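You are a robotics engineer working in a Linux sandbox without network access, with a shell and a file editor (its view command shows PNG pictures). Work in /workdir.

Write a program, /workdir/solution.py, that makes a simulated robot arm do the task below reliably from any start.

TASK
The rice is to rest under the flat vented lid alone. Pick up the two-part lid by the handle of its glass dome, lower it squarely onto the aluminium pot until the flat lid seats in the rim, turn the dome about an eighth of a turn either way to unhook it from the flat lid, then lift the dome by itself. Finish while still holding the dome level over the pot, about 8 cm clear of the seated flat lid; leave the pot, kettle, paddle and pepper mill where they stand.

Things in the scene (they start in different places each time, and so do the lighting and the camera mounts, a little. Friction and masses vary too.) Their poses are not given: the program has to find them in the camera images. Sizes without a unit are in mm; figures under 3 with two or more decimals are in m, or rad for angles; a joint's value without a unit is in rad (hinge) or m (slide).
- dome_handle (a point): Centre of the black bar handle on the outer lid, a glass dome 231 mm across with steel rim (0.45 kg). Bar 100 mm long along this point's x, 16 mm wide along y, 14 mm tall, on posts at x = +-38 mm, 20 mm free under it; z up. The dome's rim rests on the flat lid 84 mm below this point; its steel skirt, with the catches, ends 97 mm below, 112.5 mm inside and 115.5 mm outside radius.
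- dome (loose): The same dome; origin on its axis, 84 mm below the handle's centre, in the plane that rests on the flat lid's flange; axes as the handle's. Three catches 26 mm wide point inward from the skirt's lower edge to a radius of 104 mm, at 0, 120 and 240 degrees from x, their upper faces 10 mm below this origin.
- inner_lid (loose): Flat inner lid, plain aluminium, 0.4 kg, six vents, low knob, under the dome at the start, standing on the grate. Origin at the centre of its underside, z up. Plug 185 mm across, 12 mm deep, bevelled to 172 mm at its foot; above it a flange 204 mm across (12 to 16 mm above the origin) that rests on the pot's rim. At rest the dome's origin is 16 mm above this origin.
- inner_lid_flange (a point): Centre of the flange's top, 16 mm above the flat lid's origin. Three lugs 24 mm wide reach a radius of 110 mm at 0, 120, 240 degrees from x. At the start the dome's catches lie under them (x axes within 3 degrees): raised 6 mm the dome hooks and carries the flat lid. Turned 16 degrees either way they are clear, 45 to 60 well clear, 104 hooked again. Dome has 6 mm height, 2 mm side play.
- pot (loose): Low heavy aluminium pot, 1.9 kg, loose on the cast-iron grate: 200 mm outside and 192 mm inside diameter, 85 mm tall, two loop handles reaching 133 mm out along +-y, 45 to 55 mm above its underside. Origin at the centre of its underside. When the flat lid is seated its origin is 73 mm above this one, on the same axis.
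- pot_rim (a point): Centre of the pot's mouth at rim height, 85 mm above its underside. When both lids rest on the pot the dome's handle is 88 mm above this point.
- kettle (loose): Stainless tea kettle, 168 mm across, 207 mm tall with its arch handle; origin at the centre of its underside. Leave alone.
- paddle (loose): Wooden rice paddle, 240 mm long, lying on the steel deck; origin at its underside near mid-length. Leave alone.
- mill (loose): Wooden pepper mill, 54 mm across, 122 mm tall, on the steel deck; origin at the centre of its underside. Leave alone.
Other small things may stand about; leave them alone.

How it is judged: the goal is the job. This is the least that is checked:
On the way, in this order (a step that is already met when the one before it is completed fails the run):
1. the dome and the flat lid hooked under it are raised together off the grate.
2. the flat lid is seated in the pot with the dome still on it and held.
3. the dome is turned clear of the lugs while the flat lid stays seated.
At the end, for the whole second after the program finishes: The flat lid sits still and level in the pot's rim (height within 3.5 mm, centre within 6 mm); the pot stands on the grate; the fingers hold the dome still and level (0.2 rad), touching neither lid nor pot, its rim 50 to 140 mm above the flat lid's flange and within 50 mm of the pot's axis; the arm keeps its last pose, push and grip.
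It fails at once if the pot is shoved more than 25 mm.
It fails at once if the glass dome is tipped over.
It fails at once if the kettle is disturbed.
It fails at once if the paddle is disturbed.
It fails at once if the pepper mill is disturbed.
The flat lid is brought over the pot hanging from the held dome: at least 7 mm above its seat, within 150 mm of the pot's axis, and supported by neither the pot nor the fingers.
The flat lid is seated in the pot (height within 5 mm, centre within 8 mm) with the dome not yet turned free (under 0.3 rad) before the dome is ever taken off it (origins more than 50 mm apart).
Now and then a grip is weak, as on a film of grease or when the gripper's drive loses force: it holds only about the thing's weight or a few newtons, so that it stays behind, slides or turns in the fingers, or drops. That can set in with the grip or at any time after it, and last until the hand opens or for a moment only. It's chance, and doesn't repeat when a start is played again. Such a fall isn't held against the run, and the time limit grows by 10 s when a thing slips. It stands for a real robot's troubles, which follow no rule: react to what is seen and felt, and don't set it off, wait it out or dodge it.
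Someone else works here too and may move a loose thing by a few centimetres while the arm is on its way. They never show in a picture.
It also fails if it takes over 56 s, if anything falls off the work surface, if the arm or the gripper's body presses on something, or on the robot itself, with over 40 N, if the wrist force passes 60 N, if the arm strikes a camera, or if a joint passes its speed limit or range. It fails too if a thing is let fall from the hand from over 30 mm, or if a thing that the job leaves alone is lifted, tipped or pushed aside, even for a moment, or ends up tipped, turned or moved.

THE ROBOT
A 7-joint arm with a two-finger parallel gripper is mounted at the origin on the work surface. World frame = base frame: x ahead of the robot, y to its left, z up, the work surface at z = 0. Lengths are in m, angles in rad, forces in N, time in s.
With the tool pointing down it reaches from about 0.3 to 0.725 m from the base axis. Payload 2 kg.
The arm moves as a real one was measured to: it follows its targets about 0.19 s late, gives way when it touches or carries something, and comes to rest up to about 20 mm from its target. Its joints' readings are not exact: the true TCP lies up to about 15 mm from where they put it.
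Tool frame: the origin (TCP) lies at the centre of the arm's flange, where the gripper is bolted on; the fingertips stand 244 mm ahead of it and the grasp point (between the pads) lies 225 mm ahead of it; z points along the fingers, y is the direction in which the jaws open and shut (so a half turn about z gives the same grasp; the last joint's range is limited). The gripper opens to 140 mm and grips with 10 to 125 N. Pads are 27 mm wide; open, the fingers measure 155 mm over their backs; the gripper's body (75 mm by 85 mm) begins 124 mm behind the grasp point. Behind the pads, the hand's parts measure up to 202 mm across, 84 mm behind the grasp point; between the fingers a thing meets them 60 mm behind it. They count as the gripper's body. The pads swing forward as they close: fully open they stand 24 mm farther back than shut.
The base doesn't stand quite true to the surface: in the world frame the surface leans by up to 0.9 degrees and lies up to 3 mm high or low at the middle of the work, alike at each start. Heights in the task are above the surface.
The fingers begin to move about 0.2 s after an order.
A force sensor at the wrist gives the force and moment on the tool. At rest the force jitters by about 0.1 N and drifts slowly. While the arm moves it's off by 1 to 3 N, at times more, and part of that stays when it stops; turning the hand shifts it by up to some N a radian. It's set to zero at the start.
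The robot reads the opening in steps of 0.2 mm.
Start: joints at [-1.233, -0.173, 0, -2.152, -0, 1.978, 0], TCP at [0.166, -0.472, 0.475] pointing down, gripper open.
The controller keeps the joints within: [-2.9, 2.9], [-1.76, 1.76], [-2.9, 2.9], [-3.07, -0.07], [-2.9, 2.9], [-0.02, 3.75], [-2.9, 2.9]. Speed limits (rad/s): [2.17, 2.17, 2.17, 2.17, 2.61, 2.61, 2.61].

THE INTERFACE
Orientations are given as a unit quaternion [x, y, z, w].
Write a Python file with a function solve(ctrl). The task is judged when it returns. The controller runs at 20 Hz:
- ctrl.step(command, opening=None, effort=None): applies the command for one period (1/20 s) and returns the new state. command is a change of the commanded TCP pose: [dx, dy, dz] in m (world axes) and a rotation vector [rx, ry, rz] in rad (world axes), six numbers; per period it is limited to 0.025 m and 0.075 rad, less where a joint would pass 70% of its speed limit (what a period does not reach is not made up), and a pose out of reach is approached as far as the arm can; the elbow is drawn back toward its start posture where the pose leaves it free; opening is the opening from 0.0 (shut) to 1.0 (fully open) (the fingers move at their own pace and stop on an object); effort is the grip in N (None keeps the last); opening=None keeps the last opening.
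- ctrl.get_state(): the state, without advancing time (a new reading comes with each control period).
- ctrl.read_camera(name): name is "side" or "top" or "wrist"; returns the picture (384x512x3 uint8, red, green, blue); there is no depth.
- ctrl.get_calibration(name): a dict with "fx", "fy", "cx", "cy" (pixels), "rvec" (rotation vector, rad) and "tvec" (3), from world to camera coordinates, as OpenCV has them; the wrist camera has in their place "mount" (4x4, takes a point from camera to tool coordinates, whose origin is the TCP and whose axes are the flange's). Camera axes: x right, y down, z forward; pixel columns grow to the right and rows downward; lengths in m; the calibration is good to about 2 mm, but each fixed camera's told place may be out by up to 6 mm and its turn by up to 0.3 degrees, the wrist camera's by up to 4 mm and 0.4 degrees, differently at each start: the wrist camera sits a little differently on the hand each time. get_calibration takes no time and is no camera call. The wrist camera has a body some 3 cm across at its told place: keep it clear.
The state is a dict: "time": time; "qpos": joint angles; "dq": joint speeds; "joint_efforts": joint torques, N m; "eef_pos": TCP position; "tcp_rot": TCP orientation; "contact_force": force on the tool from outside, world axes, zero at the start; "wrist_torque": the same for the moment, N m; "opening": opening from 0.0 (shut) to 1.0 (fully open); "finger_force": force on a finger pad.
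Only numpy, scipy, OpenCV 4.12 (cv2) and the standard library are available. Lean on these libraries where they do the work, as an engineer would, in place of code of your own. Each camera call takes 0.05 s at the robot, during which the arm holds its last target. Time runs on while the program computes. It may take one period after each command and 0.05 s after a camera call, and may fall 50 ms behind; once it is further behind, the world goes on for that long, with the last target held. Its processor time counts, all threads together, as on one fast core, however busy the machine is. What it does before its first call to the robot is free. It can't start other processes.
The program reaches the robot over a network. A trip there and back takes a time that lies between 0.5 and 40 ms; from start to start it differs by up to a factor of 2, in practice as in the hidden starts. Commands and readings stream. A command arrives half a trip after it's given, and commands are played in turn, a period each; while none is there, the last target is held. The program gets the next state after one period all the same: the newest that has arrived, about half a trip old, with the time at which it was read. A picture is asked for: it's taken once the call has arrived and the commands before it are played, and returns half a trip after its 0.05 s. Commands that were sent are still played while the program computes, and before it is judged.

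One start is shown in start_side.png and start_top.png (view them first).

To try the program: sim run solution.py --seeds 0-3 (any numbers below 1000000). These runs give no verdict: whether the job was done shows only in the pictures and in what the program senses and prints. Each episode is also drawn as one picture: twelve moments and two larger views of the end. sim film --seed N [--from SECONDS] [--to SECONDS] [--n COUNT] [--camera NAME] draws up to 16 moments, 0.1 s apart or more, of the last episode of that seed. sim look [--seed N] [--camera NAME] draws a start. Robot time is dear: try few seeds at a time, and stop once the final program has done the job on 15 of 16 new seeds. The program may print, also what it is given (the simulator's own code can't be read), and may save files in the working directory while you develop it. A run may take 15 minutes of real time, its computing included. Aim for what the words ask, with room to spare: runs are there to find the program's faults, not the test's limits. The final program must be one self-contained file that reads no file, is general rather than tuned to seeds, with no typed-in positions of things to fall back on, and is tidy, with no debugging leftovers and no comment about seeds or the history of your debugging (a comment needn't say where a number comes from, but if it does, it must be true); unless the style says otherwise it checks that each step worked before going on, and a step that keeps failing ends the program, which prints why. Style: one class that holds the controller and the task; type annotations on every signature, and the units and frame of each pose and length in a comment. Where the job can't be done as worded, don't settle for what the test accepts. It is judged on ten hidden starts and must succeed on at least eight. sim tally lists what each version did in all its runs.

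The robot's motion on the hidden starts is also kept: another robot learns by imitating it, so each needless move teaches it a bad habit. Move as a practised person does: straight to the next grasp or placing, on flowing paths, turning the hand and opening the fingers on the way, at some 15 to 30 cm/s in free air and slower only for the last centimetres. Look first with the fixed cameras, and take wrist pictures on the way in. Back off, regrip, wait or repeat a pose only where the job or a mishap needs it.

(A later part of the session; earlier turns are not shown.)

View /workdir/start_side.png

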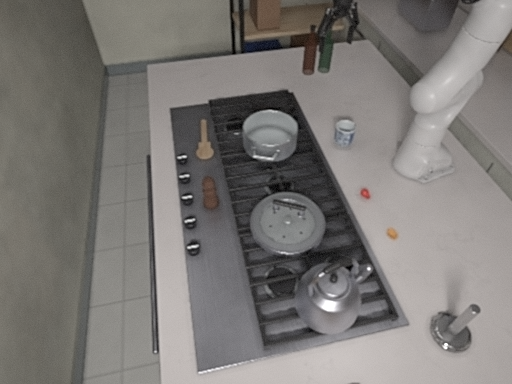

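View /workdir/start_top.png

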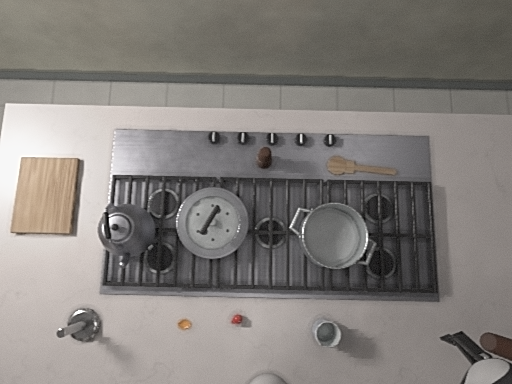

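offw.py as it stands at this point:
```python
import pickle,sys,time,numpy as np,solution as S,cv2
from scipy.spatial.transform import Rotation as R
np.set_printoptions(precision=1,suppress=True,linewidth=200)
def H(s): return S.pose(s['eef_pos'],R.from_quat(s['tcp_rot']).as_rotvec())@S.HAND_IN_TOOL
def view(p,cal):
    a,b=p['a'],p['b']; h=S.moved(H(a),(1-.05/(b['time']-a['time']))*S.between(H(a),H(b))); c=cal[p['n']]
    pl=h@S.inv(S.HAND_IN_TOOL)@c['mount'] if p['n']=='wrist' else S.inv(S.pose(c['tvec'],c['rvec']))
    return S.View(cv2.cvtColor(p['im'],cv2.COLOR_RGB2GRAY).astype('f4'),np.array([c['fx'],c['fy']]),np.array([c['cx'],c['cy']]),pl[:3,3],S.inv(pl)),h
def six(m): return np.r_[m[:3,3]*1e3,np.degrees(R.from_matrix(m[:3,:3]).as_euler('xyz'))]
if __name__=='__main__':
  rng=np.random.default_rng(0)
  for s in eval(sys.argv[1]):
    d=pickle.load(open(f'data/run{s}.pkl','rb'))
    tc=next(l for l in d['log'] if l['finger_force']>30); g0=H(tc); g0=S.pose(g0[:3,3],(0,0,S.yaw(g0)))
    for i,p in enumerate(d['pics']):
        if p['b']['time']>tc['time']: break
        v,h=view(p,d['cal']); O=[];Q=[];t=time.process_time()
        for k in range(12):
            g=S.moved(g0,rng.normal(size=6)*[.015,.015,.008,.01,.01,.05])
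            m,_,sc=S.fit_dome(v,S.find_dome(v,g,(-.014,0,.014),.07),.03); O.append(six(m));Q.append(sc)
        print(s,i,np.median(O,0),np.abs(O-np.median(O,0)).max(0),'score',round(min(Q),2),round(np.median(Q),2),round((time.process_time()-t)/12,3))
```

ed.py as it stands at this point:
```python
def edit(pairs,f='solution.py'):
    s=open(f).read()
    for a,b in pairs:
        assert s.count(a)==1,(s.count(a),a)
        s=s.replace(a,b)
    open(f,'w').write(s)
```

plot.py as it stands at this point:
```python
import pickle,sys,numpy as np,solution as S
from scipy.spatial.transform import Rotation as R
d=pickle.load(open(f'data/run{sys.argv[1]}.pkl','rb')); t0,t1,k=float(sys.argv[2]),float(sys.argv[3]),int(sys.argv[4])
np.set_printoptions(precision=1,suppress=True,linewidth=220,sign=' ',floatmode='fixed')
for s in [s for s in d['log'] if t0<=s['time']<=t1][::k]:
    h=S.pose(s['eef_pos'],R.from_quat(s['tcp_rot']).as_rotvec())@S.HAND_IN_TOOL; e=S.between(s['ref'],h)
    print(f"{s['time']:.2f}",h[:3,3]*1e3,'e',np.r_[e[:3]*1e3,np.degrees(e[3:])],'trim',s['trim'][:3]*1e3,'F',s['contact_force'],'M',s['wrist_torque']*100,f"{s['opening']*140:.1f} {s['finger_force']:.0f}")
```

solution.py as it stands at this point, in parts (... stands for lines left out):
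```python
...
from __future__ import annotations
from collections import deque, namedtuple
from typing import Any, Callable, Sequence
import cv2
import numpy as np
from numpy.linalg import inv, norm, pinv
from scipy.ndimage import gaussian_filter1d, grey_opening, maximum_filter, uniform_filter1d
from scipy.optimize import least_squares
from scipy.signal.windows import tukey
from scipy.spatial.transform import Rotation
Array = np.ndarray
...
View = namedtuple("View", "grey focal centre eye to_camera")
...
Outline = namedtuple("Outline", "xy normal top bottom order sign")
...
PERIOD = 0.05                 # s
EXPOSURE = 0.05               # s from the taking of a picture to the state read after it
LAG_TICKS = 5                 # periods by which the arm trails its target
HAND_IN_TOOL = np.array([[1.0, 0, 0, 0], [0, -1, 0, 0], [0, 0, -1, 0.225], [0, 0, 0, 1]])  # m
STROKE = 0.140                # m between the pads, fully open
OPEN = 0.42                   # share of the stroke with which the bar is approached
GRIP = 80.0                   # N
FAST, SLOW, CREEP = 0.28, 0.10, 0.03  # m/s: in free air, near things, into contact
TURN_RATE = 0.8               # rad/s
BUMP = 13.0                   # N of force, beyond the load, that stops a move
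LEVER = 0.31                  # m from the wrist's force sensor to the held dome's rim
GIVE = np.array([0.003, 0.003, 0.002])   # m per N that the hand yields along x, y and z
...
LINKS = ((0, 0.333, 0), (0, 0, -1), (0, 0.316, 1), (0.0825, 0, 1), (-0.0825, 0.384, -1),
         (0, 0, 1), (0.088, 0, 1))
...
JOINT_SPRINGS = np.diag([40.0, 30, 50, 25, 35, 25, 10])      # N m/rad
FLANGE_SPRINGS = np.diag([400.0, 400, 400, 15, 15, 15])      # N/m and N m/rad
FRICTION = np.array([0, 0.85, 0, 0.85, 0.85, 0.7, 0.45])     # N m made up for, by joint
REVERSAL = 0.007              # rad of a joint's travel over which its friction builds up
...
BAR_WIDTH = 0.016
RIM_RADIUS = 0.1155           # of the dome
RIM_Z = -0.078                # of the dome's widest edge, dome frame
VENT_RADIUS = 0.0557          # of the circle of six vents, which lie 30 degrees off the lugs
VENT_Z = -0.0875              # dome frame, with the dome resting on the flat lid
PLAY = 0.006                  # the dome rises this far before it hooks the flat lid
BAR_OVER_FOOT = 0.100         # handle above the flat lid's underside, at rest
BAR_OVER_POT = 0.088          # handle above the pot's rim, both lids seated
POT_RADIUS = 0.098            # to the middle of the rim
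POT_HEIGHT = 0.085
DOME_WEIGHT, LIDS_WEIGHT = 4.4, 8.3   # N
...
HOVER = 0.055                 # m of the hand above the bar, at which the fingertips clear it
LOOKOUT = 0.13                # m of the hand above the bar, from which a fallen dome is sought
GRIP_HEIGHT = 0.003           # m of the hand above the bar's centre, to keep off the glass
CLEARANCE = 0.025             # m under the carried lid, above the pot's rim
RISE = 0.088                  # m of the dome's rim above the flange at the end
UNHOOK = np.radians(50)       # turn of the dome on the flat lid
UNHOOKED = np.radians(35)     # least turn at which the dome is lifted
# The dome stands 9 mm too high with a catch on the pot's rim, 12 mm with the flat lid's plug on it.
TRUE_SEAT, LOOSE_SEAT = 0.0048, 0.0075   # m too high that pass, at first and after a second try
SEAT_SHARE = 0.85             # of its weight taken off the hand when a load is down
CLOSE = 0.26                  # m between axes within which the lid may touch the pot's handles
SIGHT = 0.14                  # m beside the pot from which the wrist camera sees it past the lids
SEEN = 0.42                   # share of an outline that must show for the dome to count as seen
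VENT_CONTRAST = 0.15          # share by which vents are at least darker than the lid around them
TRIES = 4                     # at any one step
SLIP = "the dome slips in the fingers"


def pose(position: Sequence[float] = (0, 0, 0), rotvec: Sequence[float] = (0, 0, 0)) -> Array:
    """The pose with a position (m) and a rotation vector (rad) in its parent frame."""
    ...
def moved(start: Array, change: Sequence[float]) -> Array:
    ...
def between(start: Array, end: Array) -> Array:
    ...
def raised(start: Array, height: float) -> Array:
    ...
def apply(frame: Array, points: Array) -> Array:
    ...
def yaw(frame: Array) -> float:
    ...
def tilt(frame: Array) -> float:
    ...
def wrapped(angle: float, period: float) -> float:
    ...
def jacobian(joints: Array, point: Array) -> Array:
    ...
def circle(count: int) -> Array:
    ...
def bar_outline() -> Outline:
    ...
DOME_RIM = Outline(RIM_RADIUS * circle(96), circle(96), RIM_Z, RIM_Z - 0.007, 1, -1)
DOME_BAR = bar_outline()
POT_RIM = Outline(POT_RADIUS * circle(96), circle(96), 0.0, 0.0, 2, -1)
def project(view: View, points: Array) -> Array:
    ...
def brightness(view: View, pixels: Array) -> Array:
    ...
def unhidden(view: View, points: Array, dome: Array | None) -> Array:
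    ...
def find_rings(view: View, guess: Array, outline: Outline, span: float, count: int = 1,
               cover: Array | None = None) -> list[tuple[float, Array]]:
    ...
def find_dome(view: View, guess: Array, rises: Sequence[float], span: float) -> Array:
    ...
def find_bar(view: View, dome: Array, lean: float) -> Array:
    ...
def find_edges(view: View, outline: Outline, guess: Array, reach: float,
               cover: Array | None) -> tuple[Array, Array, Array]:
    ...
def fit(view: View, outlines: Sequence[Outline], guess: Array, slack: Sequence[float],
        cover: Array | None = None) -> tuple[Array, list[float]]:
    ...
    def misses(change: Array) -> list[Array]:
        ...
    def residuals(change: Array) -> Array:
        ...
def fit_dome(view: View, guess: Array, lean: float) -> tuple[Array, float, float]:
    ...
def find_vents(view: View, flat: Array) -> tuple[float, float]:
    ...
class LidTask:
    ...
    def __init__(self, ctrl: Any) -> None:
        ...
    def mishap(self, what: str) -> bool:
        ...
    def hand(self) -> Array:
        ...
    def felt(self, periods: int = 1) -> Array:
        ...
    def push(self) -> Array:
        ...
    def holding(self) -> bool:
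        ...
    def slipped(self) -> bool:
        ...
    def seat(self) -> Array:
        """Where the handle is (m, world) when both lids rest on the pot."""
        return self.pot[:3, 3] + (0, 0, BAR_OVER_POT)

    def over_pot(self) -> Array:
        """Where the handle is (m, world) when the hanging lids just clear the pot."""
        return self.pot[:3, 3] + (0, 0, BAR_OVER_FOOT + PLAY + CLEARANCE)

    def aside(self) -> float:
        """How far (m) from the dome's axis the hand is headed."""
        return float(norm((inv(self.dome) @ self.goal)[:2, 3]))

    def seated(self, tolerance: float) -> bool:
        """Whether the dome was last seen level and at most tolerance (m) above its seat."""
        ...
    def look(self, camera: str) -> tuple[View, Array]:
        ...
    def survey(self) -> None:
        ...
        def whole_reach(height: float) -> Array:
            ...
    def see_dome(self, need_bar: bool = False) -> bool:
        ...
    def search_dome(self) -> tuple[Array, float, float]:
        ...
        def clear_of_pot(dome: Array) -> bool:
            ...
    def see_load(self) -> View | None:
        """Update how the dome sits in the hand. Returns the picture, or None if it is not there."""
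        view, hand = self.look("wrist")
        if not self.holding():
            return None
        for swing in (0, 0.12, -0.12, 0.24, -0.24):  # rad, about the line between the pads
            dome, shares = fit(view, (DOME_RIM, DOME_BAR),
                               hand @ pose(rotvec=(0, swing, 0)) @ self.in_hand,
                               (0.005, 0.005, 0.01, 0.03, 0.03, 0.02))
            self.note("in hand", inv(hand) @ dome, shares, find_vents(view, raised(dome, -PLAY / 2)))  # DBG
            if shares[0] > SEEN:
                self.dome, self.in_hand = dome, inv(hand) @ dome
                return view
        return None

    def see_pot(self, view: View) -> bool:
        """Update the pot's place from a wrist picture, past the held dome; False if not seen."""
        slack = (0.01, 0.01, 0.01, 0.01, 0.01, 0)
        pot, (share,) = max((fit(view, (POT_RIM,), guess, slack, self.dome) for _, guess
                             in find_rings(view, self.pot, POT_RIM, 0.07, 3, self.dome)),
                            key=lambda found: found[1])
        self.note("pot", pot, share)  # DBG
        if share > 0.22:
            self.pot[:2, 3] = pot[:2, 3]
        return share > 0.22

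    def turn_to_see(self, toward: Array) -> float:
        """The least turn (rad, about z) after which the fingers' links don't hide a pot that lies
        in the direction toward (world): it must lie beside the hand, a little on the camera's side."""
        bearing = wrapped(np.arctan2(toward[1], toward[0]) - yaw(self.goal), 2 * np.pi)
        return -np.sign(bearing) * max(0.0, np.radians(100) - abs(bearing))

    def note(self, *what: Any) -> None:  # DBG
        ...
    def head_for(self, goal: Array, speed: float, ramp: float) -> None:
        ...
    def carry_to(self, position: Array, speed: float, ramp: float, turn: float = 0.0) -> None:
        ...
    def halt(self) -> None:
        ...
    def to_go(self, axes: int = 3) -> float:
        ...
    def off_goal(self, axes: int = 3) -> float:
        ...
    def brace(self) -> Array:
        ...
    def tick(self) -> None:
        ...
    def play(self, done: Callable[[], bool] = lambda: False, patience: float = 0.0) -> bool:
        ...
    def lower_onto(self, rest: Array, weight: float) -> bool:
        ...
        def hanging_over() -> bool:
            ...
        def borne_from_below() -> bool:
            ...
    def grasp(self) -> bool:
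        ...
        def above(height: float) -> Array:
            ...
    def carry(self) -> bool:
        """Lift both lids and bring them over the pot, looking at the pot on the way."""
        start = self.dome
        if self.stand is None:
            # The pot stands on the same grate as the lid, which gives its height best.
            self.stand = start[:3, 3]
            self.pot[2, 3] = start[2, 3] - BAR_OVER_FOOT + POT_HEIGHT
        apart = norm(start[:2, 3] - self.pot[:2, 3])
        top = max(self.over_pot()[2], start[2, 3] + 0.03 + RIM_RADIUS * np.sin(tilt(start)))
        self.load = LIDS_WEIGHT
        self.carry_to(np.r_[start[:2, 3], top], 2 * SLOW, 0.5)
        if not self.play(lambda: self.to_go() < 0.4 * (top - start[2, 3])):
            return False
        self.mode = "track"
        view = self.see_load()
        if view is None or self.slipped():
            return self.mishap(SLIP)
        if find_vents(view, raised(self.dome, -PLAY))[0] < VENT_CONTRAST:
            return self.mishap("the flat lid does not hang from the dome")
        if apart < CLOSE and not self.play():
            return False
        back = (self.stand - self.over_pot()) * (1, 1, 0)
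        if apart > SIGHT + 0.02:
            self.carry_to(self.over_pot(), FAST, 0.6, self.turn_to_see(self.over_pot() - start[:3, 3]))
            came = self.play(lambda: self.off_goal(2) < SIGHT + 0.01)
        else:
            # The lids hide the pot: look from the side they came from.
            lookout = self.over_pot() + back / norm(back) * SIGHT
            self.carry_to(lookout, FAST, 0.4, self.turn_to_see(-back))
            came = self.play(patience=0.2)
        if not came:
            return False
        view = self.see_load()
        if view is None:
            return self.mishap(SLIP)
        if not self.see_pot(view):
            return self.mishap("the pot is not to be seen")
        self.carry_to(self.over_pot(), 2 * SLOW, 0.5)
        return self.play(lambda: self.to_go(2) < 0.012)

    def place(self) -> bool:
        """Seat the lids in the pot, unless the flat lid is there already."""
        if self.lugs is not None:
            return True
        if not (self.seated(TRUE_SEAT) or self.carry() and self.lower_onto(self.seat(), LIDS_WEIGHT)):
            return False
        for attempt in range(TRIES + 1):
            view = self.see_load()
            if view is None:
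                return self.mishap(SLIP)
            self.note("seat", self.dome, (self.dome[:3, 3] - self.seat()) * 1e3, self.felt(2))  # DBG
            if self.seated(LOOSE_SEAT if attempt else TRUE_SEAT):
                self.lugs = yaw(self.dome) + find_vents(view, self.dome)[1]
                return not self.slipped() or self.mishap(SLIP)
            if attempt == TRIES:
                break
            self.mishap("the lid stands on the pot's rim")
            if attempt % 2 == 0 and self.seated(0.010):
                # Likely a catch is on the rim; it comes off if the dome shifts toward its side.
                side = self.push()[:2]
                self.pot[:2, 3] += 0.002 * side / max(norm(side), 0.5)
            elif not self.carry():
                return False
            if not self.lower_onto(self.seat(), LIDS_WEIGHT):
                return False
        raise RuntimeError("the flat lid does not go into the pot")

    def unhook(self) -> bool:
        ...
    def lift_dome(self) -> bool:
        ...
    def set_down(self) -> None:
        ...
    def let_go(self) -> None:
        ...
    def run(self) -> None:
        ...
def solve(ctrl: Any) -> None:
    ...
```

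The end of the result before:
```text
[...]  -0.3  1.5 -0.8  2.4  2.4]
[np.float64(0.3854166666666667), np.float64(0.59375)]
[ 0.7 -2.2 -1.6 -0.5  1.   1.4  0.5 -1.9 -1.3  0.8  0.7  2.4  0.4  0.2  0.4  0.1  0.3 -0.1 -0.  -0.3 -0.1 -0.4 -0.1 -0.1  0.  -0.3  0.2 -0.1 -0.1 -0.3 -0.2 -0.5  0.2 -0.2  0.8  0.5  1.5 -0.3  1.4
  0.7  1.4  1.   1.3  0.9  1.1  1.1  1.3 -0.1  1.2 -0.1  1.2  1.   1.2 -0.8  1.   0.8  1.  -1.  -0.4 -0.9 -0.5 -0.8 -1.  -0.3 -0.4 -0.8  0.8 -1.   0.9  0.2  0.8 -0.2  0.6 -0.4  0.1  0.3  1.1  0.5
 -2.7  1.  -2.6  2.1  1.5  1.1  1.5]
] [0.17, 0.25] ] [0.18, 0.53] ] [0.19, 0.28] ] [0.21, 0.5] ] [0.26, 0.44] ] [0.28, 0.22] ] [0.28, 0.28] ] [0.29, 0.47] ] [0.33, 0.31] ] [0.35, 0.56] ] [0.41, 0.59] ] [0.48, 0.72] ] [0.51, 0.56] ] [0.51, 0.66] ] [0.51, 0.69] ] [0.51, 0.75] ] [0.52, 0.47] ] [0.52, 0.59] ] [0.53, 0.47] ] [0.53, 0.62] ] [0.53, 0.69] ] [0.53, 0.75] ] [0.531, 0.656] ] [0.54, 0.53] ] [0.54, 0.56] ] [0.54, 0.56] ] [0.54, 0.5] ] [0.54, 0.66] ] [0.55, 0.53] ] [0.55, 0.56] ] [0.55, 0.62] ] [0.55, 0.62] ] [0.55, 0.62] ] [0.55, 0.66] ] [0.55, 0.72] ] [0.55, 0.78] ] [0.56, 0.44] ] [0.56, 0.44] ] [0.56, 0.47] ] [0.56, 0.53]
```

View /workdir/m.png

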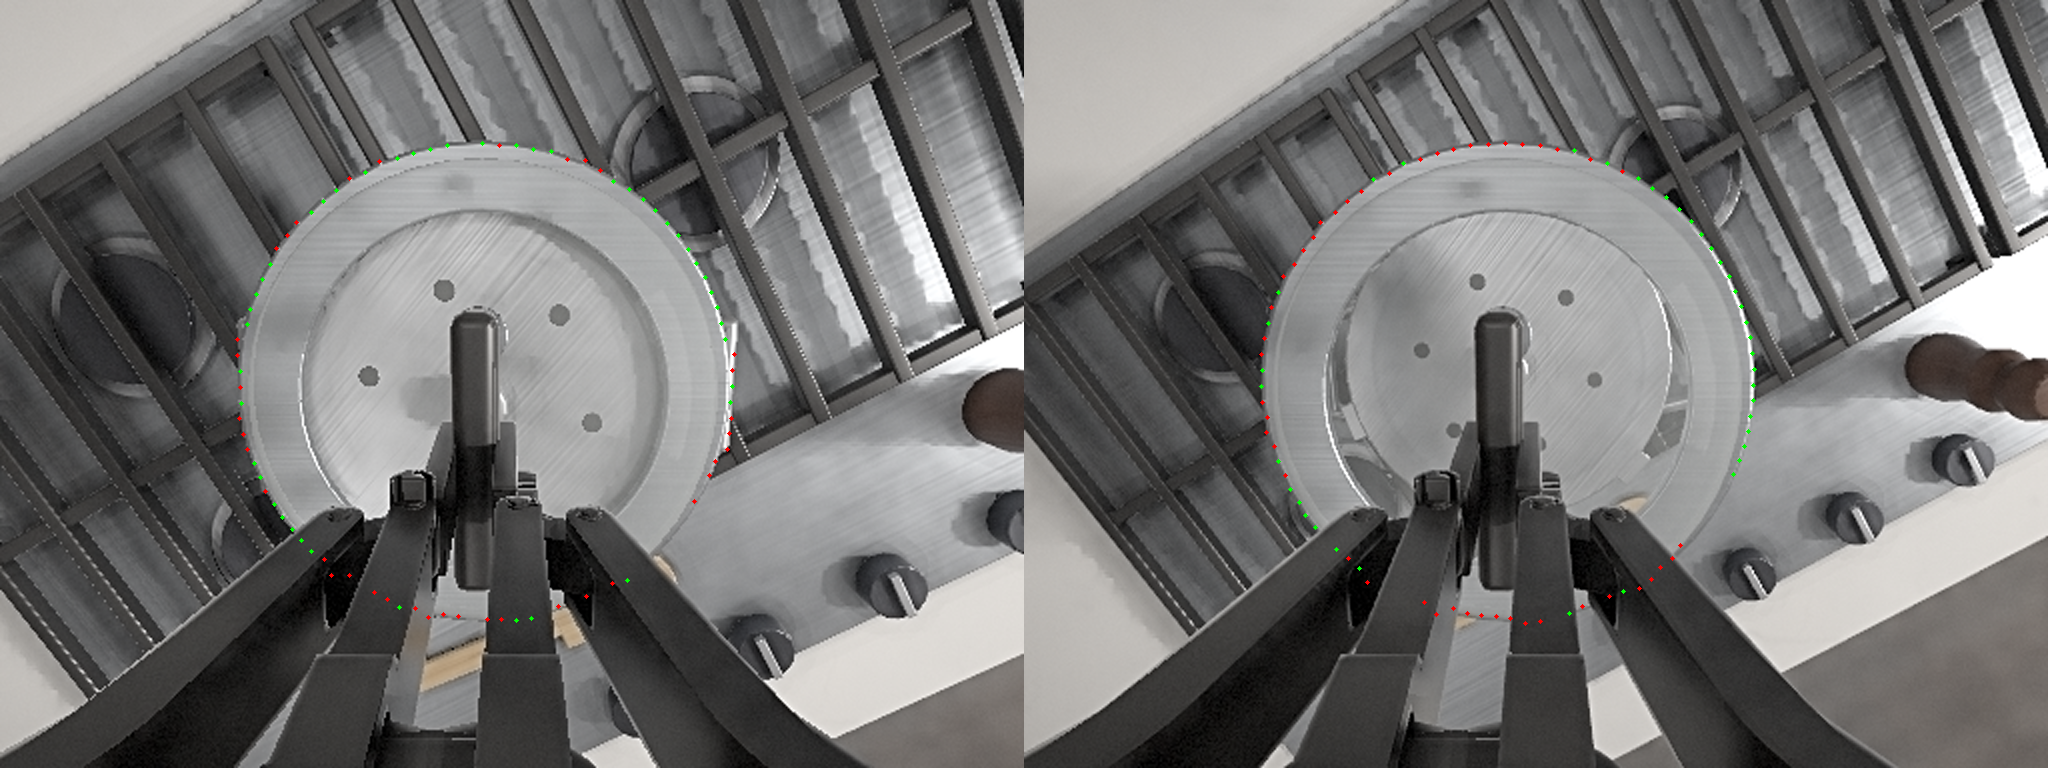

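```bash
cd /workdir && cat > offh2.py <<'E'
from offw import *
import glob
np.set_printoptions(precision=2)
def share(v,m,t):
    P,px,n=S.find_edges(v,S.DOME_RIM,m,2.5,None); e=abs(((S.project(v,S.apply(m,P))-px)*n).sum(1)); return [(e<k).sum()/96 for k in t]
T=(.7,1.,1.3,1.6);A=[];B=[];C=[]
for f in glob.glob('data/run*.pkl'):
    d=pickle.load(open(f,'rb'))
    for p in d['pics']:
        if p['n']=='wrist' and .07<p['b']['opening']<.12:
            v,h=view(p,d['cal']); sl=(0.005, 0.005, 0.01, 0.03, 0.03, 0.02)
            m,sh=S.fit(v,(S.DOME_RIM,S.DOME_BAR),h,sl); m,sh=S.fit(v,(S.DOME_RIM,S.DOME_BAR),m,sl)
            if S.tilt(S.inv(h)@m)>.06: print(f,p['b']['time'],six(S.inv(h)@m),sh); continue
            A.append(share(v,m,T))
            for sw in (.12,-.12,.24,-.24):
                w,_=S.fit(v,(S.DOME_RIM,S.DOME_BAR),h@S.pose(rotvec=(0,sw,0))@S.inv(h)@m,sl)
                if S.tilt(S.inv(m)@w)>.05: B.append(share(v,w,T))
print(len(A),np.percentile(A,[0,2,10,50],axis=0)); print(len(B),np.percentile(B,[50,90,98,100],axis=0))
E
python3 offh2.py
```

```text
data/run10.pkl 16.3333 [ 5.53 -2.97 -5.26 -0.33  3.48  0.08] [np.float64(0.6875), np.float64(0.59375)]
112 [[0.21 0.23 0.34 0.4 ]
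 [0.46 0.58 0.65 0.73]
 [0.52 0.64 0.71 0.77]
 [0.62 0.73 0.79 0.84]]
448 [[0.24 0.31 0.39 0.46]
 [0.32 0.42 0.5  0.57]
 [0.37 0.47 0.55 0.63]
 [0.74 0.76 0.78 0.83]]
```

```bash
cd /workdir && python3 - <<'E'
s=open('solution.py').read()
a=s.index('        for swing in (0, 0.12'); b=s.index('    def see_pot(')
s=s[:a]+'''        fits = []
        for swing in (0, 0.12, -0.12, 0.24, -0.24):  # rad, about the line between the pads
            dome, (rim, _) = fit(view, (DOME_RIM, DOME_BAR),
                                 hand @ pose(rotvec=(0, swing, 0)) @ self.in_hand,
                                 (0.005, 0.005, 0.01, 0.03, 0.03, 0.02))
            self.note("in hand", inv(hand) @ dome, rim, find_vents(view, raised(dome, -PLAY / 2)))  # DBG
            fits.append((rim, dome))
            if rim > SEEN:
                break
        rim, dome = max(fits, key=lambda found: found[0])
        if rim < SEEN_HELD:
            return None
        self.dome, self.in_hand = dome, inv(hand) @ dome
        return view

'''+s[b:]
open('solution.py','w').write(s)
from ed import edit
edit([('''SEEN = 0.42                   # share of an outline that must show for the dome to count as seen
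''','''SEEN = 0.42                   # share of an outline that must show for its thing to count as seen
SEEN_HELD = 0.33              # the same for the held dome, which the fingers partly hide
SEEN_PAST = 0.22              # the same for the pot, seen past the held dome
'''),
('''        if share > 0.22:''','''        if share > SEEN_PAST:'''),
('return share > 0.22','return share > SEEN_PAST'),
('''        in the direction toward (world): it must lie beside the hand, a little on the camera's side."""''','''        in the direction toward (world): it must lie abreast of the hand or on the camera's side."""'''),
('''            self.carry_to(self.over_pot(), FAST, 0.6, self.turn_to_see(self.over_pot() - start[:3, 3]))
''','''            turn = self.turn_to_see(self.over_pot() - start[:3, 3])
            self.carry_to(self.over_pot(), FAST, 0.6, turn)
'''),
('''        if not (self.seated(TRUE_SEAT) or self.carry() and self.lower_onto(self.seat(), LIDS_WEIGHT)):
            return False
''','''        if not self.seated(TRUE_SEAT):
            if not (self.carry() and self.lower_onto(self.seat(), LIDS_WEIGHT)):
                return False
'''),
])
E
python3 - <<'E'
import pickle,numpy as np
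d=pickle.load(open('/workdir/data/run18.pkl','rb')); print(d['cal']['wrist']['mount'].round(3))
E
sed -n '/def let_go/,/def run/p' solution.py; awk 'length>100 && !/DBG/{print FILENAME": "FNR}' solution.py; python3 -m pyflakes solution.py
```

```text
[[ 0.001  0.972  0.234 -0.078]
 [-1.     0.001  0.001 -0.012]
 [ 0.    -0.234  0.972  0.02 ]
 [ 0.     0.     0.     1.   ]]
    def let_go(self) -> None:
        """After a mishap: set down what is still held, open the hand and find the dome again."""
        if self.holding() and self.load > 0:
            self.set_down()
        self.opening, self.load, self.mode = OPEN, 0.0, "hold"
        self.play(lambda: self.state["opening"] > 0.9 * OPEN, 1.0)
        self.mode = "track"
        if self.see_dome(need_bar=True) and self.aside() < 0.012:
            return
        height = max(self.goal[2, 3], self.seat()[2] + 0.085)
        lookout = level = pose((*self.goal[:2, 3], height), (0, 0, yaw(self.goal)))
        # A lid that falls on the pot's edge comes to lean on it, facing the way it came.
        back = (self.stand - self.pot[:3, 3]) * (1, 1, 0)
        back /= norm(back)
        leaning = moved(pose(self.pot[:3, 3], (0, 0, yaw(level))),
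                        np.r_[0.18 * back + (0, 0, 0.06), 0.55 * np.cross((0, 0, 1), back)])
        for _ in range(TRIES):
            self.head_for(lookout, 2 * SLOW, 0.4)
            self.play(patience=0.3)
            dome, rim, bar = self.search_dome()
            if bar > SEEN:
                self.dome = dome
                return
            # From the side the bar is lost against the grate, so face the dome and look again.
            lookout = (dome if rim > 1.3 * SEEN else leaning) @ pose((0, 0, LOOKOUT))
        raise RuntimeError("the dome is not to be seen")

    def run(self) -> None:
```

```bash
cd /workdir && python3 - <<'E'
s=open('solution.py').read()
a=s.index('        if self.see_dome(need_bar=True) and self.aside() < 0.012:'); b=s.index('    def run(')
s=s[:a]+'''        if not (self.see_dome(need_bar=True) and self.aside() < 0.012):
            self.look_around()

'''+s[b:]
s=s.replace('''    def let_go(self)''','''    def look_around(self) -> None:
        """Back off and find a dome that has fallen or been moved."""
        heading = (0, 0, yaw(self.goal))
        lookout = pose((*self.goal[:2, 3], max(self.goal[2, 3], self.seat()[2] + 0.085)), heading)
        for _ in range(TRIES):
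            self.head_for(lookout, 2 * SLOW, 0.4)
            self.play(patience=0.3)
            dome, rim, bar = self.search_dome()
            if bar > SEEN:
                self.dome = dome
                return
            if rim > 1.3 * SEEN:
                # From the side the bar is lost against the grate, so face the dome.
                lookout = dome @ pose((0, 0, LOOKOUT))
            elif self.stand is None:
                lookout = raised(lookout, 0.02)
            else:
                # A lid that falls on the pot's edge comes to lean on it, facing the way it came.
                back = self.way_back()
                leaning = moved(pose(self.pot[:3, 3], heading),
                                np.r_[0.18 * back + (0, 0, 0.06), 0.55 * np.cross((0, 0, 1), back)])
                lookout = leaning @ pose((0, 0, LOOKOUT))
        raise RuntimeError("the dome is not to be seen")

    def let_go(self)''')
open('solution.py','w').write(s)
from ed import edit
edit([('''    def aside(self)''','''    def way_back(self) -> Array:
        """The level unit vector (world) from the pot toward where the lid stood."""
        back = (self.stand - self.pot[:3, 3]) * (1, 1, 0)
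        return back / norm(back)

    def aside(self)'''),
('''        back = (self.stand - self.over_pot()) * (1, 1, 0)
''',''),
('''            lookout = self.over_pot() + back / norm(back) * SIGHT
            self.carry_to(lookout, FAST, 0.4, self.turn_to_see(-back))''','''            back = self.way_back()
            self.carry_to(self.over_pot() + SIGHT * back, FAST, 0.4, self.turn_to_see(-back))'''),
])
E
cp solution.py solution_dbg.py
cat > fin.sh <<'E'
#!/bin/bash
python3 - <<'P'
import re
s=''.join(l for l in open('solution_dbg.py') if '# DBG' not in l)
s=s.replace('\n\n\n    # Moving','\n\n    # Moving')
open('solution.py','w').write(s)
P
awk 'length>100{print FILENAME": "FNR}' solution.py; python3 -m pyflakes solution.py; grep -n "note\|DBG" solution.py
E
chmod +x fin.sh; ./fin.sh; sed -i "s/open('solution.py')/open('solution_dbg.py')/" mkdev.py; sed -i "s/f='solution.py'/f='solution_dbg.py'/" ed.py; sed -i 's/solution as S/solution_dbg as S/' off*.py
sim run solution.py --seeds 100-103
```

```text
seed 100: ran (12.76 s, 0.07 s of it while the program computed)
  peaks (forces smoothed over 0.04 s; joint_speed as a share of its limit): {'wrist_N': 10.22, 'joint_speed': 0.36}
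  printed:
    The flat lid is in the pot and the dome is held over it.
seed 101: ran (13.42 s, 0.08 s of it while the program computed)
  peaks (forces smoothed over 0.04 s; joint_speed as a share of its limit): {'wrist_N': 10.28, 'joint_speed': 0.29}
  printed:
    The flat lid is in the pot and the dome is held over it.
seed 102: ran (12.48 s, 0.07 s of it while the program computed)
  peaks (forces smoothed over 0.04 s; joint_speed as a share of its limit): {'wrist_N': 9.87, 'joint_speed': 0.29}
  printed:
    The flat lid is in the pot and the dome is held over it.
seed 103: ran (13.32 s, 0.08 s of it while the program computed)
  peaks (forces smoothed over 0.04 s; joint_speed as a share of its limit): {'wrist_N': 9.02, 'joint_speed': 0.3}
  printed:
    The flat lid is in the pot and the dome is held over it.
seed 100 drawn, picture: /workdir/pics/film_46_100.png
seed 101 drawn, picture: /workdir/pics/film_46_101.png
seed 102 drawn, picture: /workdir/pics/film_46_102.png
seed 103 drawn, picture: /workdir/pics/film_46_103.png
4 run
```

```bash
cd /workdir && cat > ends.py <<'E'
import sys,glob,cv2,numpy as np,os
rows=[]
for s in sys.argv[1:]:
    im=cv2.imread(max(glob.glob(f'pics/film_*_{s}.png'),key=os.path.getmtime))
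    a=cv2.resize(im[0:225,0:300],(600,450),interpolation=cv2.INTER_CUBIC); b=cv2.resize(im[450:675,900:1200],(600,450),interpolation=cv2.INTER_CUBIC)
    r=np.hstack([a[:,100:550],b[:,100:550],im[675:1125,50:550],im[675:1125,600:]]); cv2.putText(r,s,(5,40),0,1,(0,255,255),2); rows.append(r)
cv2.imwrite('m.png',np.vstack(rows))
E
python3 ends.py 100 101 102 103
```

View /workdir/m.png

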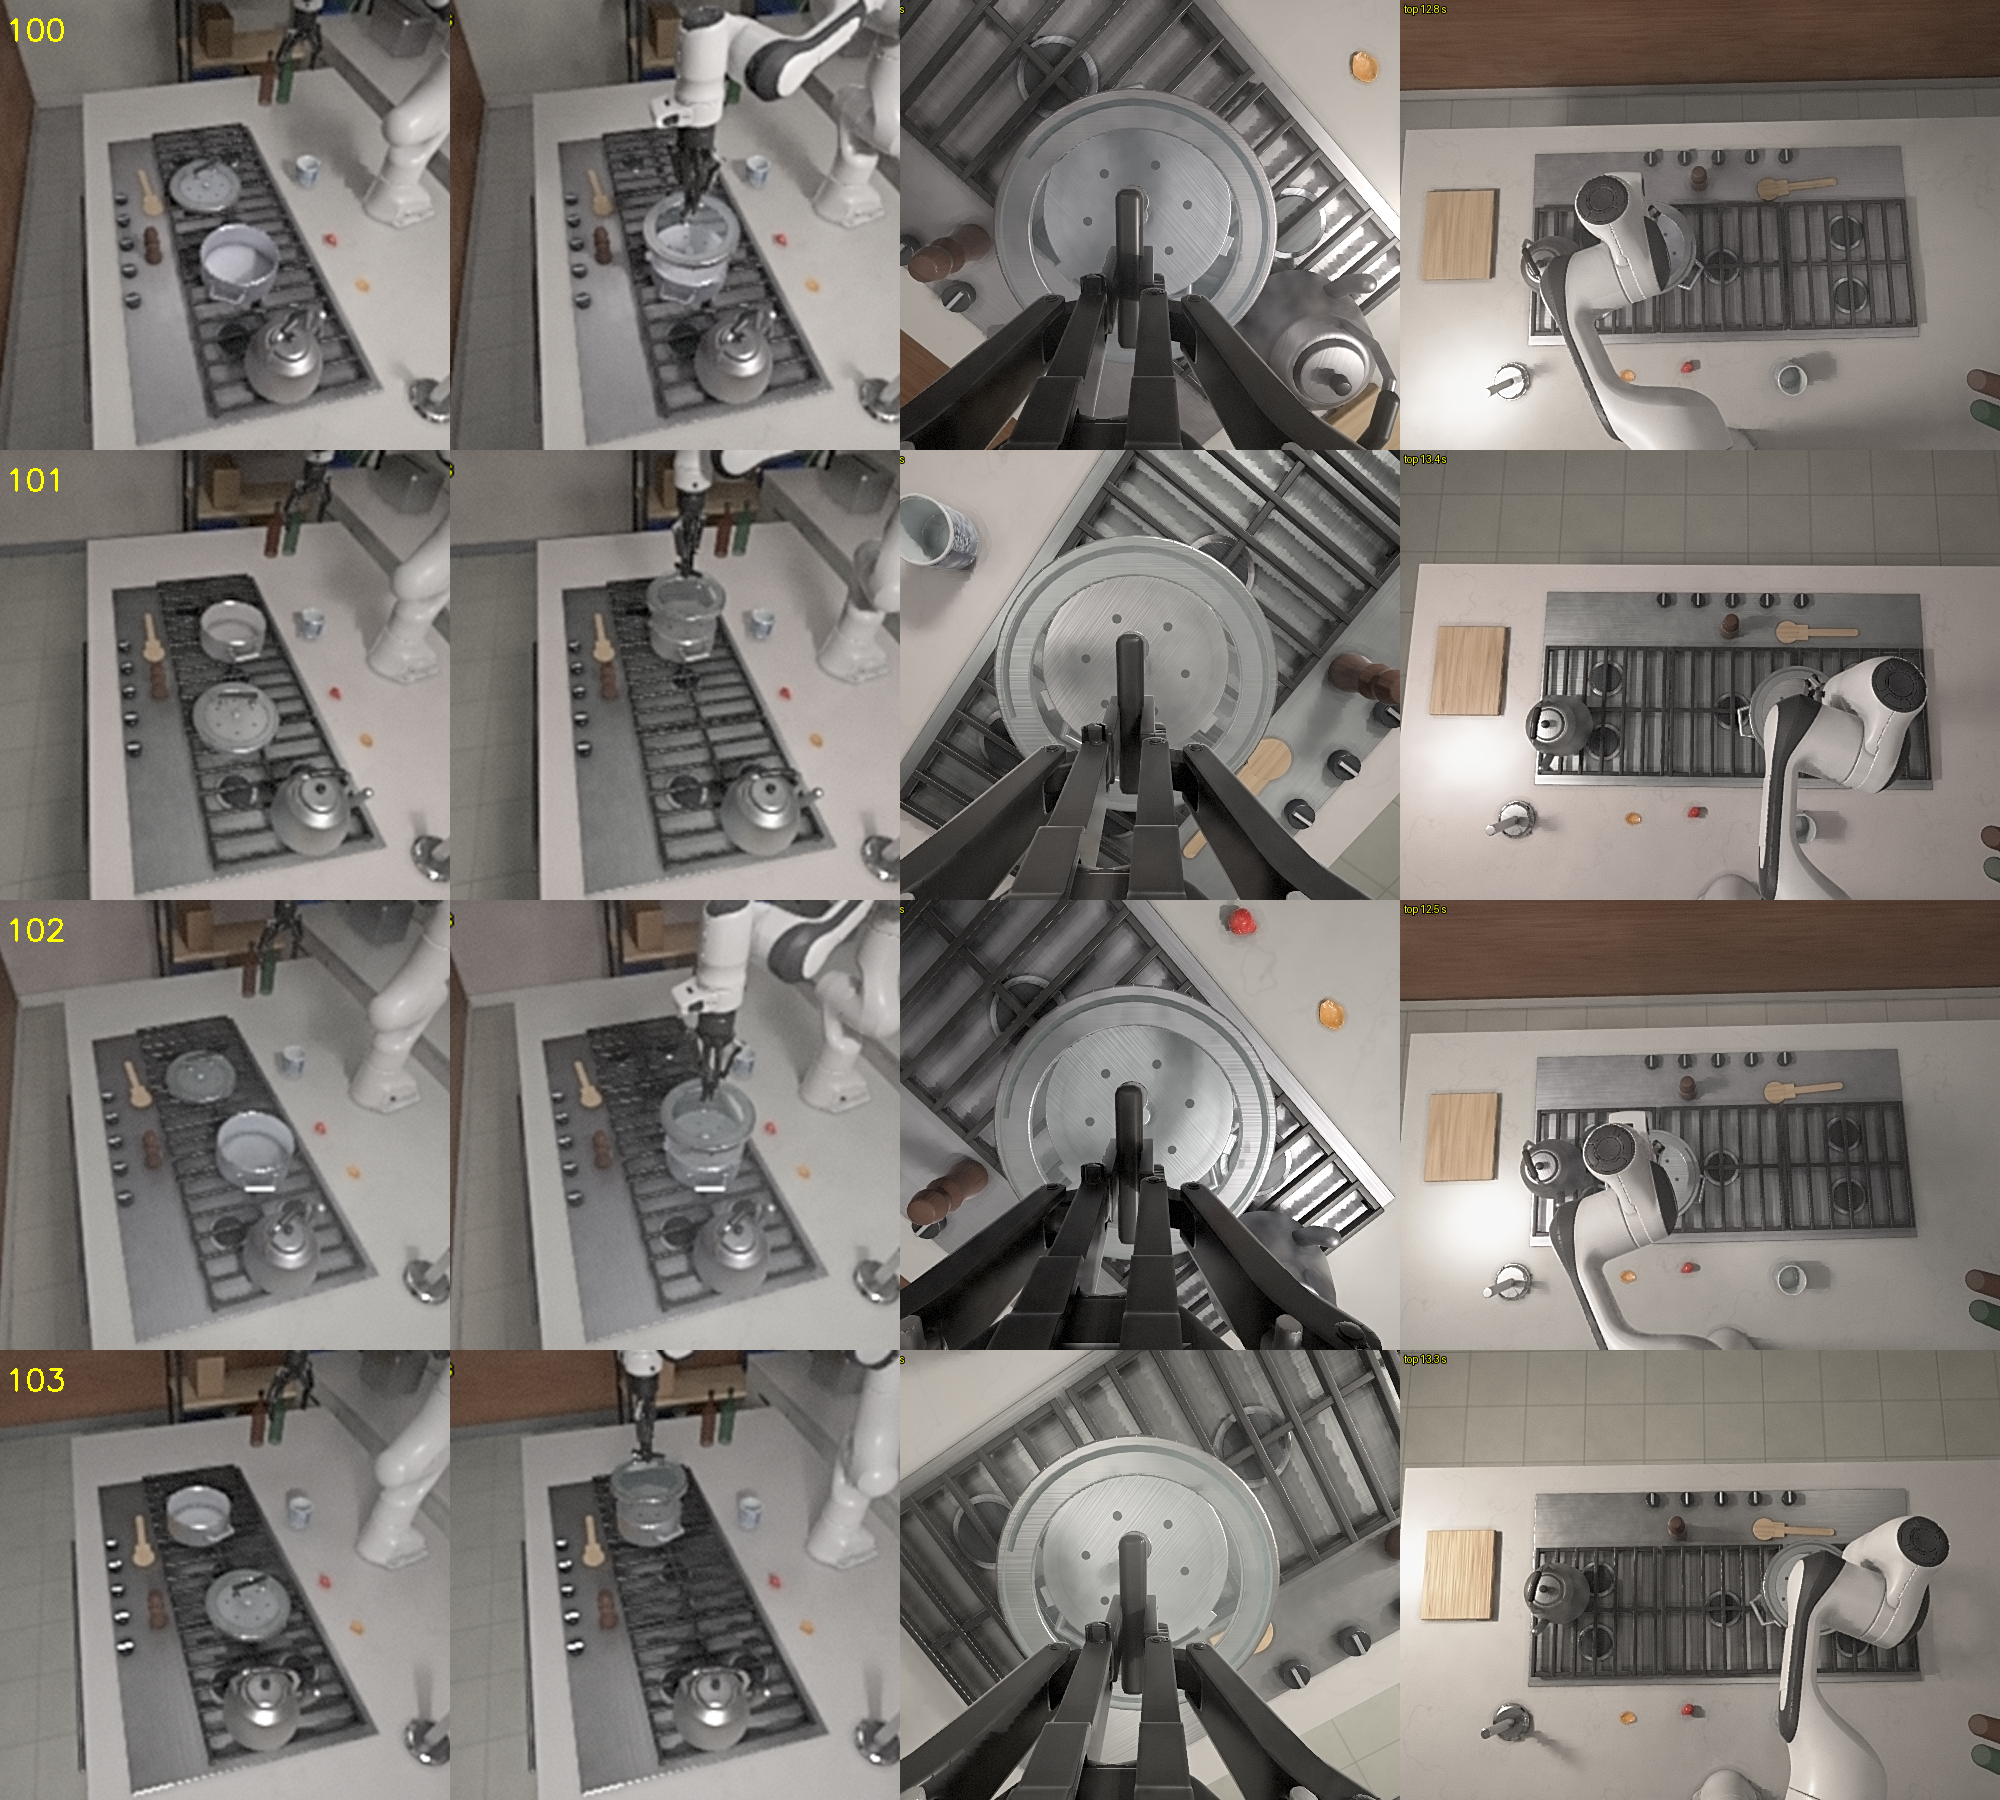

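```bash
cd /workdir && sim run solution.py --seeds 104-107 | grep -v drawn; python3 ends.py 104 105 106 107
```

View /workdir/m.png

```text
seed 104: ran (12.22 s, 0.07 s of it while the program computed)
  peaks (forces smoothed over 0.04 s; joint_speed as a share of its limit): {'wrist_N': 10.04, 'joint_speed': 0.29}
  printed:
    The flat lid is in the pot and the dome is held over it.
seed 105: ran (12.37 s, 0.07 s of it while the program computed)
  peaks (forces smoothed over 0.04 s; joint_speed as a share of its limit): {'wrist_N': 8.98, 'joint_speed': 0.3}
  printed:
    The flat lid is in the pot and the dome is held over it.
seed 106: ran (13.49 s, 0.07 s of it while the program computed)
  peaks (forces smoothed over 0.04 s; joint_speed as a share of its limit): {'wrist_N': 8.61, 'joint_speed': 0.35}
  printed:
    The flat lid is in the pot and the dome is held over it.
seed 107: ran (12.93 s, 0.08 s of it while the program computed)
  peaks (forces smoothed over 0.04 s; joint_speed as a share of its limit): {'wrist_N': 10.12, 'joint_speed': 0.4}
  printed:
    The flat lid is in the pot and the dome is held over it.
4 run
```

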